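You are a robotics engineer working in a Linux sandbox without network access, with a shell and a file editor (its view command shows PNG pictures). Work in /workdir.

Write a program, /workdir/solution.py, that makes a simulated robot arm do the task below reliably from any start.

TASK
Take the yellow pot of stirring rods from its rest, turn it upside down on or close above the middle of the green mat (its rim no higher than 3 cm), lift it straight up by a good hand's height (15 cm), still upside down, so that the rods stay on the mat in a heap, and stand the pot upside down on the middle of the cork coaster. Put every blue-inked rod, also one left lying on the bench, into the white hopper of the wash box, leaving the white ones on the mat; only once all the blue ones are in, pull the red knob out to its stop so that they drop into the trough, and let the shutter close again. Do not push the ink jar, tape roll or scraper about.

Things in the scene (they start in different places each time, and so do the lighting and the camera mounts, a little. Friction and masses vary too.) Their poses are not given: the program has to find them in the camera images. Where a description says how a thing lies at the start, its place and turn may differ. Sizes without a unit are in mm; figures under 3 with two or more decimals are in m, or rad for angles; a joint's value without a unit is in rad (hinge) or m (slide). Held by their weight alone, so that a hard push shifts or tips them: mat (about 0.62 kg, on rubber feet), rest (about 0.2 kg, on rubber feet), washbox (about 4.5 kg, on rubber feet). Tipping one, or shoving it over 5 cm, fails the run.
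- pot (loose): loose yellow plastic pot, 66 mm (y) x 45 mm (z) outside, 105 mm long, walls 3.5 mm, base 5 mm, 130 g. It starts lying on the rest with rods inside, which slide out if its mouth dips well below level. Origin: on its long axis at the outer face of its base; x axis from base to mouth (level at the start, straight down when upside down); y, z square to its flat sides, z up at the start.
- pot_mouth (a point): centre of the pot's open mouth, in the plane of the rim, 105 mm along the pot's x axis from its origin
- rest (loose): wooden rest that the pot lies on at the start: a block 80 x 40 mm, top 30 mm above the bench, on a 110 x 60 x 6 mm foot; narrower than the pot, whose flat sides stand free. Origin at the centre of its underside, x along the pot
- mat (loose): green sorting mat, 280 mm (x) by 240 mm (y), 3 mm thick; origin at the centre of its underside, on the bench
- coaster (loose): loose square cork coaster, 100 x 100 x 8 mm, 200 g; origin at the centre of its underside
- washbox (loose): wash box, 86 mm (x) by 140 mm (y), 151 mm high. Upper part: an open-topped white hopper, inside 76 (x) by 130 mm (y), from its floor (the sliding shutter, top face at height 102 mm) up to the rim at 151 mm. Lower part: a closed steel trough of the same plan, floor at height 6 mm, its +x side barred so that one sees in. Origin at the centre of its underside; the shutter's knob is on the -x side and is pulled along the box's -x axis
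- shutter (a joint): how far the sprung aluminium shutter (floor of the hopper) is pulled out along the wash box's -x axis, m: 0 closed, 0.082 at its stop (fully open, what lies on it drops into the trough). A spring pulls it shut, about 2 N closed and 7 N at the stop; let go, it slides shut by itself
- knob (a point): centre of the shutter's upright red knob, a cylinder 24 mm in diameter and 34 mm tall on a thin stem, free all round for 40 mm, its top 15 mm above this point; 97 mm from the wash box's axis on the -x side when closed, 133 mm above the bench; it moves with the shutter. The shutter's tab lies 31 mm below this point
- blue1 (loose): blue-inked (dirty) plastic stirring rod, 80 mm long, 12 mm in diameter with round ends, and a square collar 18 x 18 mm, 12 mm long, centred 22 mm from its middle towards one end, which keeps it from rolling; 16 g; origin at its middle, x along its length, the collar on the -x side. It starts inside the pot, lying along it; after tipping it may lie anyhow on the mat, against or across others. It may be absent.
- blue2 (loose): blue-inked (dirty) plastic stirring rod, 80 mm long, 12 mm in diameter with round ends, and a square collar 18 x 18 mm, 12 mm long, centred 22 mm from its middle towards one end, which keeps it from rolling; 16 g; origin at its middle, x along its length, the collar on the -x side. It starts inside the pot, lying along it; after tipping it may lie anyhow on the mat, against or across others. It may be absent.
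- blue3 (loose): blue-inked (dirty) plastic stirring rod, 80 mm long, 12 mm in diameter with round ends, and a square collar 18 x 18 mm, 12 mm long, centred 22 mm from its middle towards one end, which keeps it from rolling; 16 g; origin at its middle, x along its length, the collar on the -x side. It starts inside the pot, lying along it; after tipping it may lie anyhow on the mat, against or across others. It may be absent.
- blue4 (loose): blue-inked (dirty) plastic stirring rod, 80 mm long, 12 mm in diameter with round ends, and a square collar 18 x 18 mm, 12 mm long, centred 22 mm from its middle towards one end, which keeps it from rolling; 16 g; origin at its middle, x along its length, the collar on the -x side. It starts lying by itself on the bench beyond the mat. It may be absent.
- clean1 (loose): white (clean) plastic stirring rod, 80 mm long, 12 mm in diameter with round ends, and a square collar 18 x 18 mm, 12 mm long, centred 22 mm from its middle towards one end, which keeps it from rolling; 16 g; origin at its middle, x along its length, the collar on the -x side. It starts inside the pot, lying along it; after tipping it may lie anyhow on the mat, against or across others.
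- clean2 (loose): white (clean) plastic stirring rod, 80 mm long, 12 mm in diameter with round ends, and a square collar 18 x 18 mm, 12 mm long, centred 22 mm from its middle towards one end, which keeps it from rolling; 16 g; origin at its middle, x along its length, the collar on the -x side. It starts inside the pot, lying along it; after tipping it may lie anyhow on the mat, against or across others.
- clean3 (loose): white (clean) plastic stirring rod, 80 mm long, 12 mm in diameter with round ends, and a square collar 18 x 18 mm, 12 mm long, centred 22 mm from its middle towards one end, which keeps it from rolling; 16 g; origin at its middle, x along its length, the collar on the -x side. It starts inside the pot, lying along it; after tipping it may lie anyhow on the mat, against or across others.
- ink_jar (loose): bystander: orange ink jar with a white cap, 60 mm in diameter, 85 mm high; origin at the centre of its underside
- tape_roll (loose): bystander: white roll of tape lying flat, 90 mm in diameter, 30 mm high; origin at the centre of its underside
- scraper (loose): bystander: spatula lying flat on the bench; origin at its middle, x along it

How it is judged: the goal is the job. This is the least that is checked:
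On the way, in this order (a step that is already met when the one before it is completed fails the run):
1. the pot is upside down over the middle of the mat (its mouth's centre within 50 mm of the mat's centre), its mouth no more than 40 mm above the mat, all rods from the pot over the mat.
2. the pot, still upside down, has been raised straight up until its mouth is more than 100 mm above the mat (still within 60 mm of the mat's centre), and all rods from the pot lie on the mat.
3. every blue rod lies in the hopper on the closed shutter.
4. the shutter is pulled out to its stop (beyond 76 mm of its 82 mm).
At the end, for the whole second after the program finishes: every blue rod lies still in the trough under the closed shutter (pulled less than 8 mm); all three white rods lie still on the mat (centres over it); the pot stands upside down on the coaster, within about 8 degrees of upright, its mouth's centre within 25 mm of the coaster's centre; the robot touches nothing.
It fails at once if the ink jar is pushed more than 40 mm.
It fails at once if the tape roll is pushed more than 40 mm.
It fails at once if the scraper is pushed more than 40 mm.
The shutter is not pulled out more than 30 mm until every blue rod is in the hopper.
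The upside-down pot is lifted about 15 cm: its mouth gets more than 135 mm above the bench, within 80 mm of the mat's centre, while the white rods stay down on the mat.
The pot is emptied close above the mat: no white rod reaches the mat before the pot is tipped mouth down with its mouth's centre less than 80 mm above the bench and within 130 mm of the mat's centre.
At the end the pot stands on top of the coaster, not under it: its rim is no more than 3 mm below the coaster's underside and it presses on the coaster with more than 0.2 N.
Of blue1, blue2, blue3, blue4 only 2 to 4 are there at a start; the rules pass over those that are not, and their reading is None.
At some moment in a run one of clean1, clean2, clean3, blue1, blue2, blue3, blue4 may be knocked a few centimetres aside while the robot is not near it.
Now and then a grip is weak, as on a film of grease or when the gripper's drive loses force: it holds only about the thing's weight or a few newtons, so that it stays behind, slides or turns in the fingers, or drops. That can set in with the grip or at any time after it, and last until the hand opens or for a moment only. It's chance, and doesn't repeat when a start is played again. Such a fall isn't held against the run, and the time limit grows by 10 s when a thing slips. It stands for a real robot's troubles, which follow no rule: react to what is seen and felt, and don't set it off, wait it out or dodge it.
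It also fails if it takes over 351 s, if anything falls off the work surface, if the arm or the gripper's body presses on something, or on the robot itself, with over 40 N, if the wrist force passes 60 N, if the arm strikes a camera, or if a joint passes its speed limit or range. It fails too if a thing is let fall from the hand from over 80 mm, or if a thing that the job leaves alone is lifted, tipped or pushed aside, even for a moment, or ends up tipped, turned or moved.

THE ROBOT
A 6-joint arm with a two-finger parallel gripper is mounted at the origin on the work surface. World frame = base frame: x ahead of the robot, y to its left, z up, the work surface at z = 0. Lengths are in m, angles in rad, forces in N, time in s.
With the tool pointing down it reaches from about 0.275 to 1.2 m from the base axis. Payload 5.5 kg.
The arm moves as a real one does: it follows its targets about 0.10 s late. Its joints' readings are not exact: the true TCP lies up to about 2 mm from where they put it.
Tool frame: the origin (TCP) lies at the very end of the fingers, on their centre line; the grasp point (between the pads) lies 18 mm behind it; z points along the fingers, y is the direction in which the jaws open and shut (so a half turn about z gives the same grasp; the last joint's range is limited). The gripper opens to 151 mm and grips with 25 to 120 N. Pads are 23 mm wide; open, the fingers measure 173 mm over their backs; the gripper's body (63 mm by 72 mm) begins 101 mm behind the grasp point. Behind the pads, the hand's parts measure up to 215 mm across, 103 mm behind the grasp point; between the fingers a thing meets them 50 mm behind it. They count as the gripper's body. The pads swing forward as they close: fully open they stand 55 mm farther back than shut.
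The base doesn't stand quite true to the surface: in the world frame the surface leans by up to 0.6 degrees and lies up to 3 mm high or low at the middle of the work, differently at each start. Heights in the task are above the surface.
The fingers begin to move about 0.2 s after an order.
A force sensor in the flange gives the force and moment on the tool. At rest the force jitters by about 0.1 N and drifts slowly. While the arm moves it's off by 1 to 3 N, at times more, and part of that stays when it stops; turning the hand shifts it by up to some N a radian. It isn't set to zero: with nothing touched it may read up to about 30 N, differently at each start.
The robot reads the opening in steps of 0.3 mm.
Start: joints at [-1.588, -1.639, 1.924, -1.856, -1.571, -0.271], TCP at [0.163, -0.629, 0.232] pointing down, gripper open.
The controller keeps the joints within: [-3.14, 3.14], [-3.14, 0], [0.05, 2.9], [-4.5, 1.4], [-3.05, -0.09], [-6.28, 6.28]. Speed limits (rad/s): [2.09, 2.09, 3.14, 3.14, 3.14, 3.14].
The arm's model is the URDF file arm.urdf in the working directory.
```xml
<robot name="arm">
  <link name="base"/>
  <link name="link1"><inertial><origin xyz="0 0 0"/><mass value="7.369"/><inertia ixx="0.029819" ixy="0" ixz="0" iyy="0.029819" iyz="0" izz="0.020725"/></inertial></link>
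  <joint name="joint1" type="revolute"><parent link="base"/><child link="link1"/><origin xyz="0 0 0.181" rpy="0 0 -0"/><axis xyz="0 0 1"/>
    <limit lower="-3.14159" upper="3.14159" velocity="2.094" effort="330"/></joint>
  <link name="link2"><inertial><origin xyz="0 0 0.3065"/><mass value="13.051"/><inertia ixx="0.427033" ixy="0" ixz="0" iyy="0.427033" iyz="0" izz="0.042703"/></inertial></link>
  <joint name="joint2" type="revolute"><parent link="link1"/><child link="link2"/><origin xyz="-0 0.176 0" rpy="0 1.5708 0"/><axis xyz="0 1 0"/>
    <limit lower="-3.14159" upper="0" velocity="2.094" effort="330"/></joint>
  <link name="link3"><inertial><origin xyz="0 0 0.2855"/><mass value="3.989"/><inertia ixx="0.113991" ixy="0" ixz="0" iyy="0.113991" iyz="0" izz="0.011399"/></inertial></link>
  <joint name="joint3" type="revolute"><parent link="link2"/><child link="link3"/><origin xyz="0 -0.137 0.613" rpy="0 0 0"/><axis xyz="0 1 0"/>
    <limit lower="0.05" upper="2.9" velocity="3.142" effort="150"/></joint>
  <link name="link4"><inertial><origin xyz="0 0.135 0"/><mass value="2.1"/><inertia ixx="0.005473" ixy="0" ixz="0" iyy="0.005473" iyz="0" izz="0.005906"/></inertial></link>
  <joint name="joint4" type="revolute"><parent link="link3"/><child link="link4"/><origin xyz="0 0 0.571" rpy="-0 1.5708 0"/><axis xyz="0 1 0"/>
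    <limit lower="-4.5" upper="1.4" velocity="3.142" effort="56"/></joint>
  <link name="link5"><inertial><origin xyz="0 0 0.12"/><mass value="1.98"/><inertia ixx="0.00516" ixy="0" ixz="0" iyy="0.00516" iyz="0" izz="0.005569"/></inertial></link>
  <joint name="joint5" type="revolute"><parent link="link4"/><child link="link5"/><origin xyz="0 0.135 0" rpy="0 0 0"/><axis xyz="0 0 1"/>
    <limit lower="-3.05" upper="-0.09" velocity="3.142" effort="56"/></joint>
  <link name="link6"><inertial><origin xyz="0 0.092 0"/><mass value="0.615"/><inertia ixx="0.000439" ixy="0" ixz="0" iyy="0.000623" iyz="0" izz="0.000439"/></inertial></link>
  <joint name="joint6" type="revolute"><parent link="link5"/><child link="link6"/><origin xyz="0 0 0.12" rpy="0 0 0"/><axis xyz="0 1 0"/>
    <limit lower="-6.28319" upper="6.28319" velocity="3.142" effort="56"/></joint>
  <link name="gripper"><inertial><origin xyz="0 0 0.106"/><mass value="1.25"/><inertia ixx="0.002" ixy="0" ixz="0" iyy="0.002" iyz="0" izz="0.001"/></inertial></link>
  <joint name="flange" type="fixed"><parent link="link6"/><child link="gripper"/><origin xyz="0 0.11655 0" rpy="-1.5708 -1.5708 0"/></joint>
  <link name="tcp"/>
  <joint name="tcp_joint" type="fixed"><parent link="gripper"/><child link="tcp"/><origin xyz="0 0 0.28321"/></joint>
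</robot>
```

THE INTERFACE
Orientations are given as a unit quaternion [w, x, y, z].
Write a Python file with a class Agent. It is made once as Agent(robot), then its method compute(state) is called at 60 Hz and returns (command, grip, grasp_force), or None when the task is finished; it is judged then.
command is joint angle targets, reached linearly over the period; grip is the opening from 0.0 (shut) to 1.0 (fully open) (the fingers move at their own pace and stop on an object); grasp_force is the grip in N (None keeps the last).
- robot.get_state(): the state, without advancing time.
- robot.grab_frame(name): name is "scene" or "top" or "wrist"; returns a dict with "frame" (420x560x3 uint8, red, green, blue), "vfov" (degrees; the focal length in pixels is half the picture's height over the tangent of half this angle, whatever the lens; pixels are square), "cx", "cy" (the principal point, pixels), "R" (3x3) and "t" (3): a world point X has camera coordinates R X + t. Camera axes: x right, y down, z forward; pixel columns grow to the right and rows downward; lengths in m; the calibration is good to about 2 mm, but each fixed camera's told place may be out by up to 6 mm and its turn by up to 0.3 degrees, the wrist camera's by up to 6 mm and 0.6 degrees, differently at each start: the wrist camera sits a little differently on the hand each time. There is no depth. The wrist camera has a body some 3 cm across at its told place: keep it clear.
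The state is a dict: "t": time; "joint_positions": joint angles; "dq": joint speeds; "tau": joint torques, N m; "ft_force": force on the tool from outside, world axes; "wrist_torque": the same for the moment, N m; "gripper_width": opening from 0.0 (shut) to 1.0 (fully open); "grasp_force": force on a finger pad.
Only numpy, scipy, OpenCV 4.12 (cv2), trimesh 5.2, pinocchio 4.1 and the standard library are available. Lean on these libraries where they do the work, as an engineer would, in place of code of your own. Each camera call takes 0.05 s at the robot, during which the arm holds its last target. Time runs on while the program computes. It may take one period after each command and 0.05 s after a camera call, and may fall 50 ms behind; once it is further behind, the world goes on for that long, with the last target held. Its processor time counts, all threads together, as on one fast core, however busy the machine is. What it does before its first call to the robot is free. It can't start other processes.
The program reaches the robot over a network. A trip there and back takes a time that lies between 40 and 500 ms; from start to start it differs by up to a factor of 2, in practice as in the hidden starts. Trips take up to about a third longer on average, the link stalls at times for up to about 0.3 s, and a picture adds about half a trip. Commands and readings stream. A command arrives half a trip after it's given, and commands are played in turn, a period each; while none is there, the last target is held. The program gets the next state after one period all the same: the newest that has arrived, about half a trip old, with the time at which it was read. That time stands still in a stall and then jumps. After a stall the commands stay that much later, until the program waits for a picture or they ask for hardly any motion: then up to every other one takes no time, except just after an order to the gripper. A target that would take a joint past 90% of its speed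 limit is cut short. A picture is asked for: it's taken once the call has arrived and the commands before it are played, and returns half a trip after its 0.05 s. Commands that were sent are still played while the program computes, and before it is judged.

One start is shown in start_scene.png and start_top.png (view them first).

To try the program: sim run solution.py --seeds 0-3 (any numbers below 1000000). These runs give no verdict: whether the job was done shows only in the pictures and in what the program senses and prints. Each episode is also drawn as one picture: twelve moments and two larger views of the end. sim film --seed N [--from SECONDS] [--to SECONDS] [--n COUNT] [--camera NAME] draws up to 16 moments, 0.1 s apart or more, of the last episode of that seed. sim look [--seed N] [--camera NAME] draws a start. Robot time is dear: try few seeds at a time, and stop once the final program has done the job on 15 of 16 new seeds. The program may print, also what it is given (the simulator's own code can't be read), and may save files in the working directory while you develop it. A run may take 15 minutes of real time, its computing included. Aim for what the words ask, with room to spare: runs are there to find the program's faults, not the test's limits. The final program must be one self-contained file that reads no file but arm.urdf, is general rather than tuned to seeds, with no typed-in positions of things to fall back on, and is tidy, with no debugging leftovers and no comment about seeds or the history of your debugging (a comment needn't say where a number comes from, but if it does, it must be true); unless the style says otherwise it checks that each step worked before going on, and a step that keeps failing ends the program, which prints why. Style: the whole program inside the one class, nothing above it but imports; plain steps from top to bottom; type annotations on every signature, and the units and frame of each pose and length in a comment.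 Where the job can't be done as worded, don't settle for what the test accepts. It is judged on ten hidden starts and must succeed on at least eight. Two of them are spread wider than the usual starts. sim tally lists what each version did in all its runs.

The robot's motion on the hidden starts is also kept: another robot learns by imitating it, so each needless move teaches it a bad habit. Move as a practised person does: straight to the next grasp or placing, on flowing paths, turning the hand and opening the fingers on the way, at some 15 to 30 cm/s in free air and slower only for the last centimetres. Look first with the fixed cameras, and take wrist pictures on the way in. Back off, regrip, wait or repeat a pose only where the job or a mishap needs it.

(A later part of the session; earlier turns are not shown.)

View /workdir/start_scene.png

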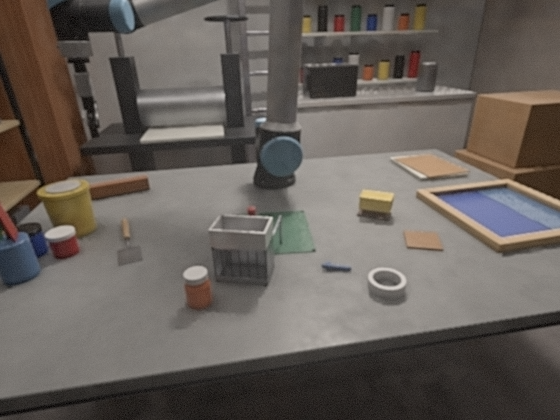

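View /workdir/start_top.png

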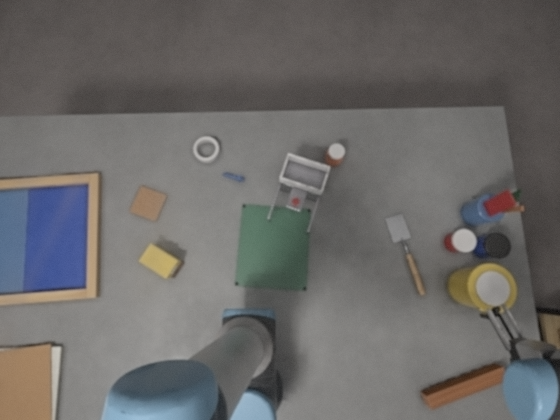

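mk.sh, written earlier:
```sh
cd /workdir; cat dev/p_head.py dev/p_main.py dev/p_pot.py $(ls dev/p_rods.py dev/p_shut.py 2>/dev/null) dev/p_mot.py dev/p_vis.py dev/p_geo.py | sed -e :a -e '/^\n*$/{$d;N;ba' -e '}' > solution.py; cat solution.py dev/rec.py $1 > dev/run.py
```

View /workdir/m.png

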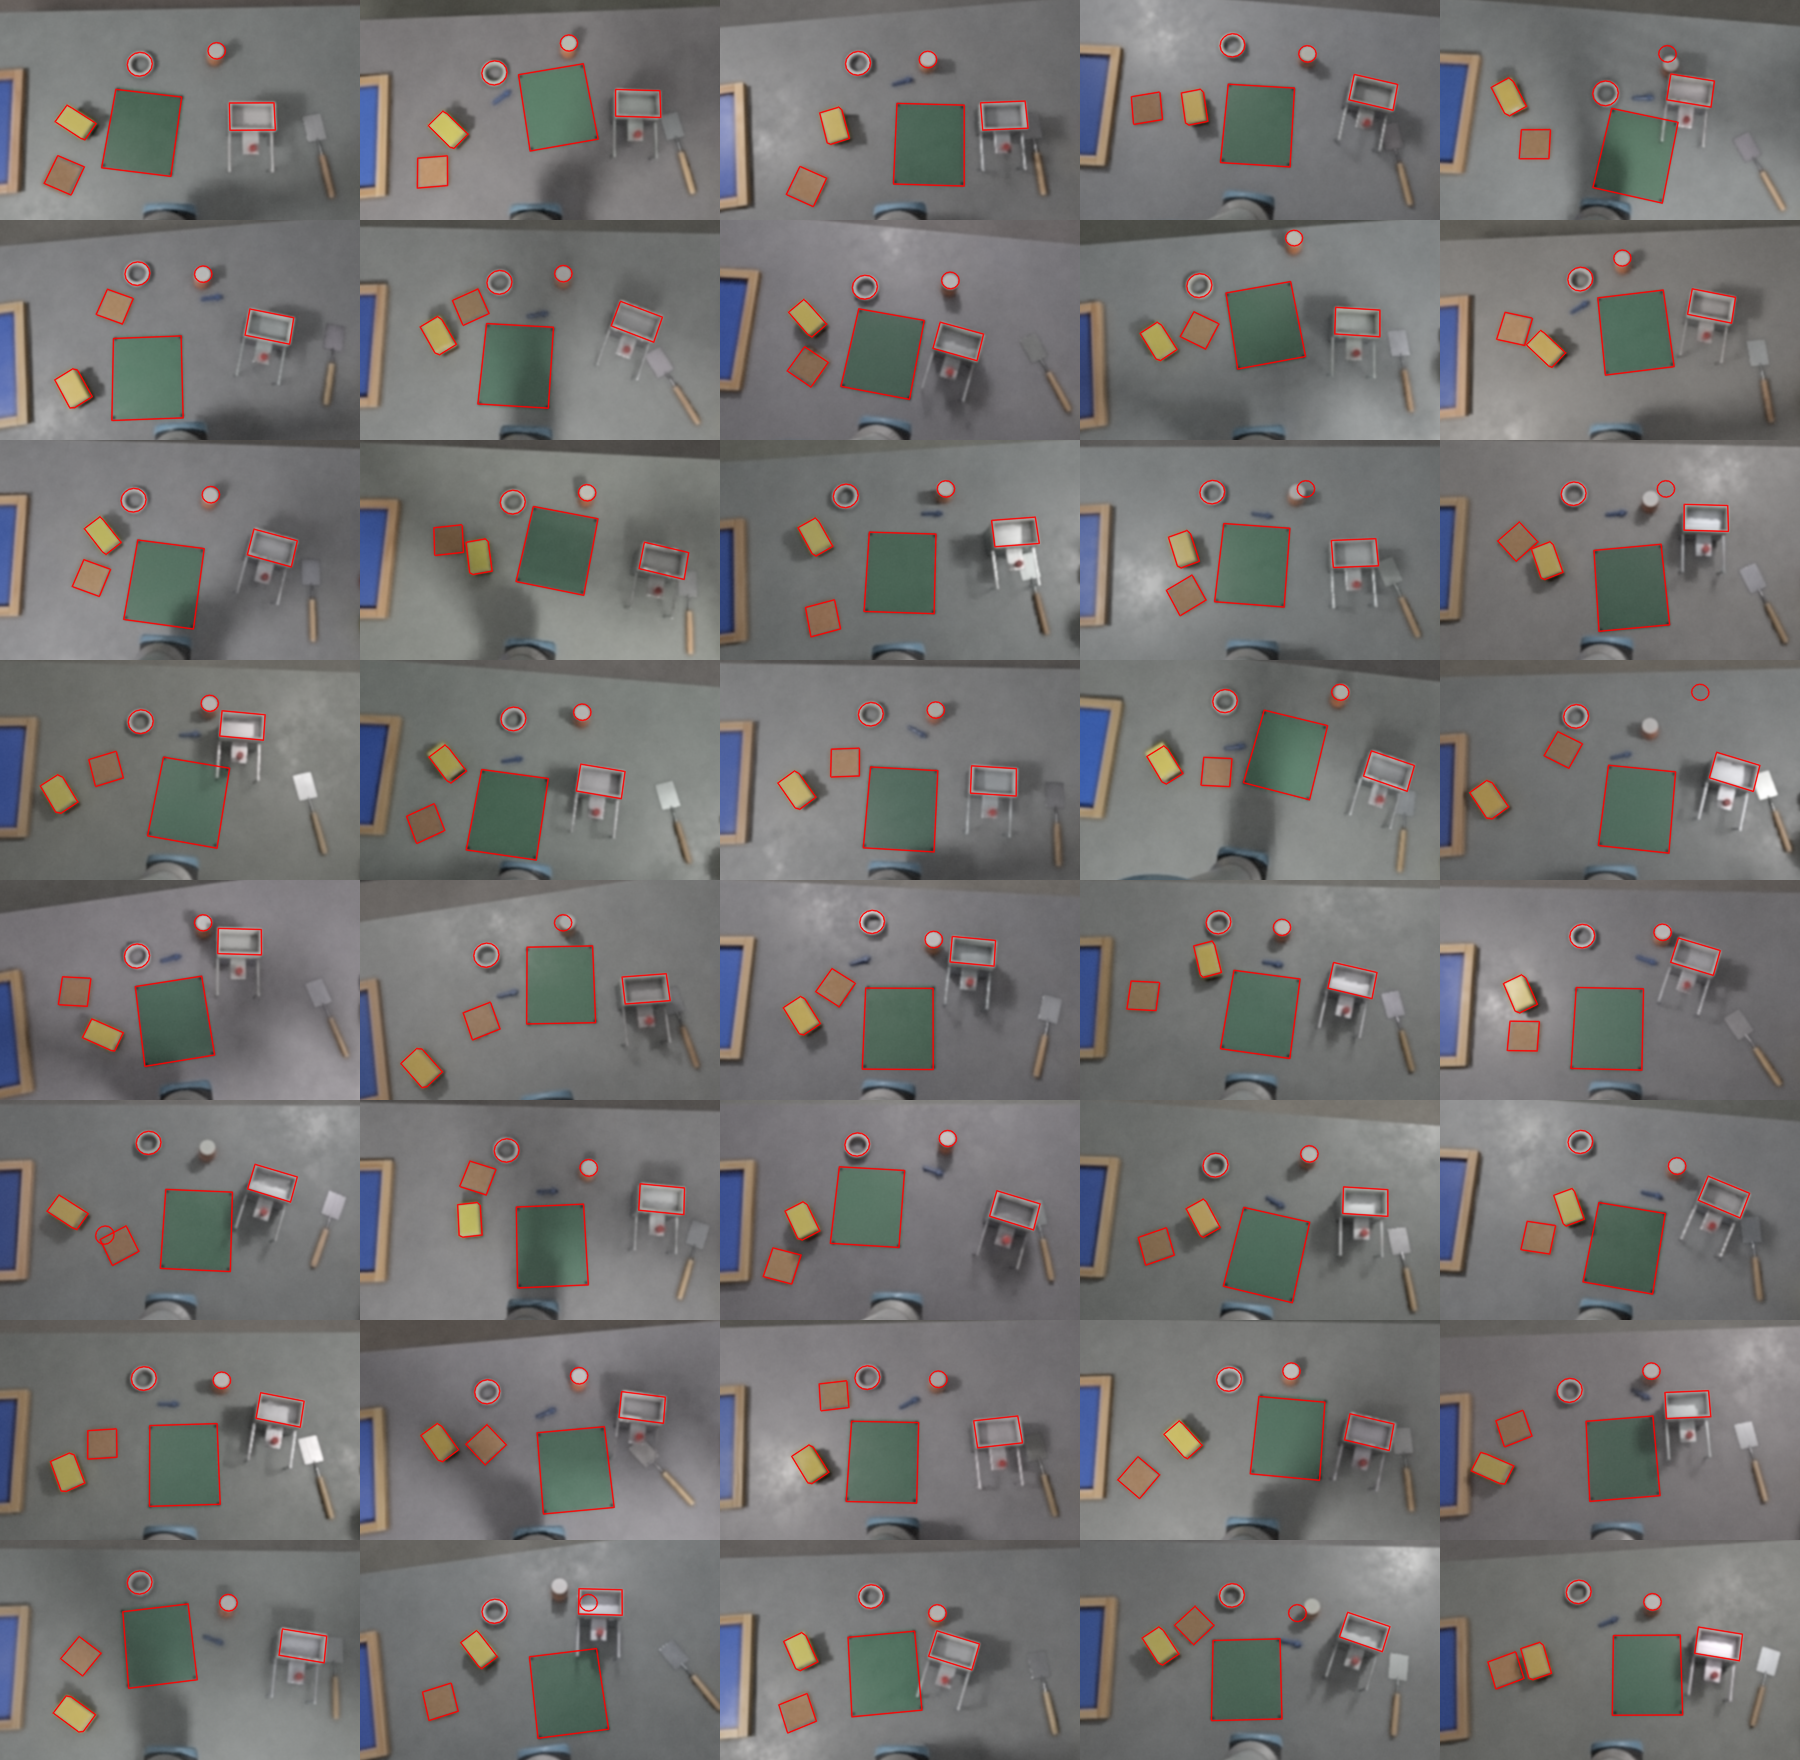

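```bash
cd /workdir; python - <<'E'
s=open('dev/p_main.py').read()
a=s.index('        around = self.places["mat"][:2, 3]'); b=s.index('    def whiteness')
s=s[:a]+'''        self.find_bystanders(view)

'''+s[b:]
a=s.index('    def find_white_ring'); b=s.index('    def measure_mat')
s=s[:a]+'''    def find_bystanders(self, view: SimpleNamespace) -> None:
        """Place the tape roll, a white ring, and the ink jar, a white disc above an orange side."""
        def ring(image: np.ndarray, height: float, radius: float) -> np.ndarray:
            plan = self.sample(image, self.project(view, grid + height * self.UP))
            kernel = (np.abs(offsets - radius) < 0.004).astype(np.float32)
            return cv2.filter2D(plan, -1, kernel / kernel.sum())

        steps = np.arange(-100, 101) * 0.005
        grid = np.dstack(np.meshgrid(steps, steps, [0.0])) + self.places["mat"][:3, 3]
        offsets = np.hypot(*np.meshgrid(steps[88:113], steps[88:113]))
        white, orange = self.whiteness(view), self.tint(view, self.ORANGE)
        scores = {
            "tape": ring(white, 0.03, 0.038) - np.maximum(ring(white, 0.03, 0.02),
                                                          ring(white, 0.03, 0.054)),
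            "jar": ring(white, 0.085, 0.018) - ring(white, 0.085, 0.037)
            + 3 * np.minimum(ring(orange, 0.02, 0.025), 0.06)}
        for name, score in scores.items():
            self.places[name] = self.on_bench(*grid.reshape(-1, 3)[score.argmax(), :2])

'''+s[b:]
s=s.replace('self.YELLOW, 0.25, 0.06','self.YELLOW, 0.2, 0.06').replace("@ on_rest, flat, 4)","@ on_rest, flat, 6)")
open('dev/p_main.py','w').write(s)
E
sh dev/mk.sh dev/x_heap.py; python dev/t2.py; sim run dev/run.py --seeds 1-2
```

View /workdir/m.png

```text
0.20514869689941406
seed 1: stopped at 11.77 s: the force at the wrist passed 60 N (11.77 s, 0.27 s of it while the program computed)
  peaks (forces smoothed over 0.04 s; joint_speed as a share of its limit): {'wrist_N': 61.47, 'joint_speed': 0.59}
  printed:
    data/r_1799218866823.pkl
    10.0 inhand 20.5 [ 45.3   0.2 -36.3] yaw 45.0
seed 2: ran (22.54 s, 0.23 s of it while the program computed)
  peaks (forces smoothed over 0.04 s; joint_speed as a share of its limit): {'wrist_N': 13.74, 'joint_speed': 0.77}
  printed:
    data/r_1799218866598.pkl
    9.5 inhand 20.0 [ 45.4   0.  -35.9] yaw 24.0
    13.1 inhand 20.7 [ 45.1   0.  -36.7] yaw 24.0
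    15.8 creep True went 1.7 of 9.0
    Done: the blue rods are in the trough and the pot stands on the coaster.
seed 1 drawn, picture: /workdir/pics/film_6_1.png
seed 2 drawn, picture: /workdir/pics/film_6_2.png
2 run
```

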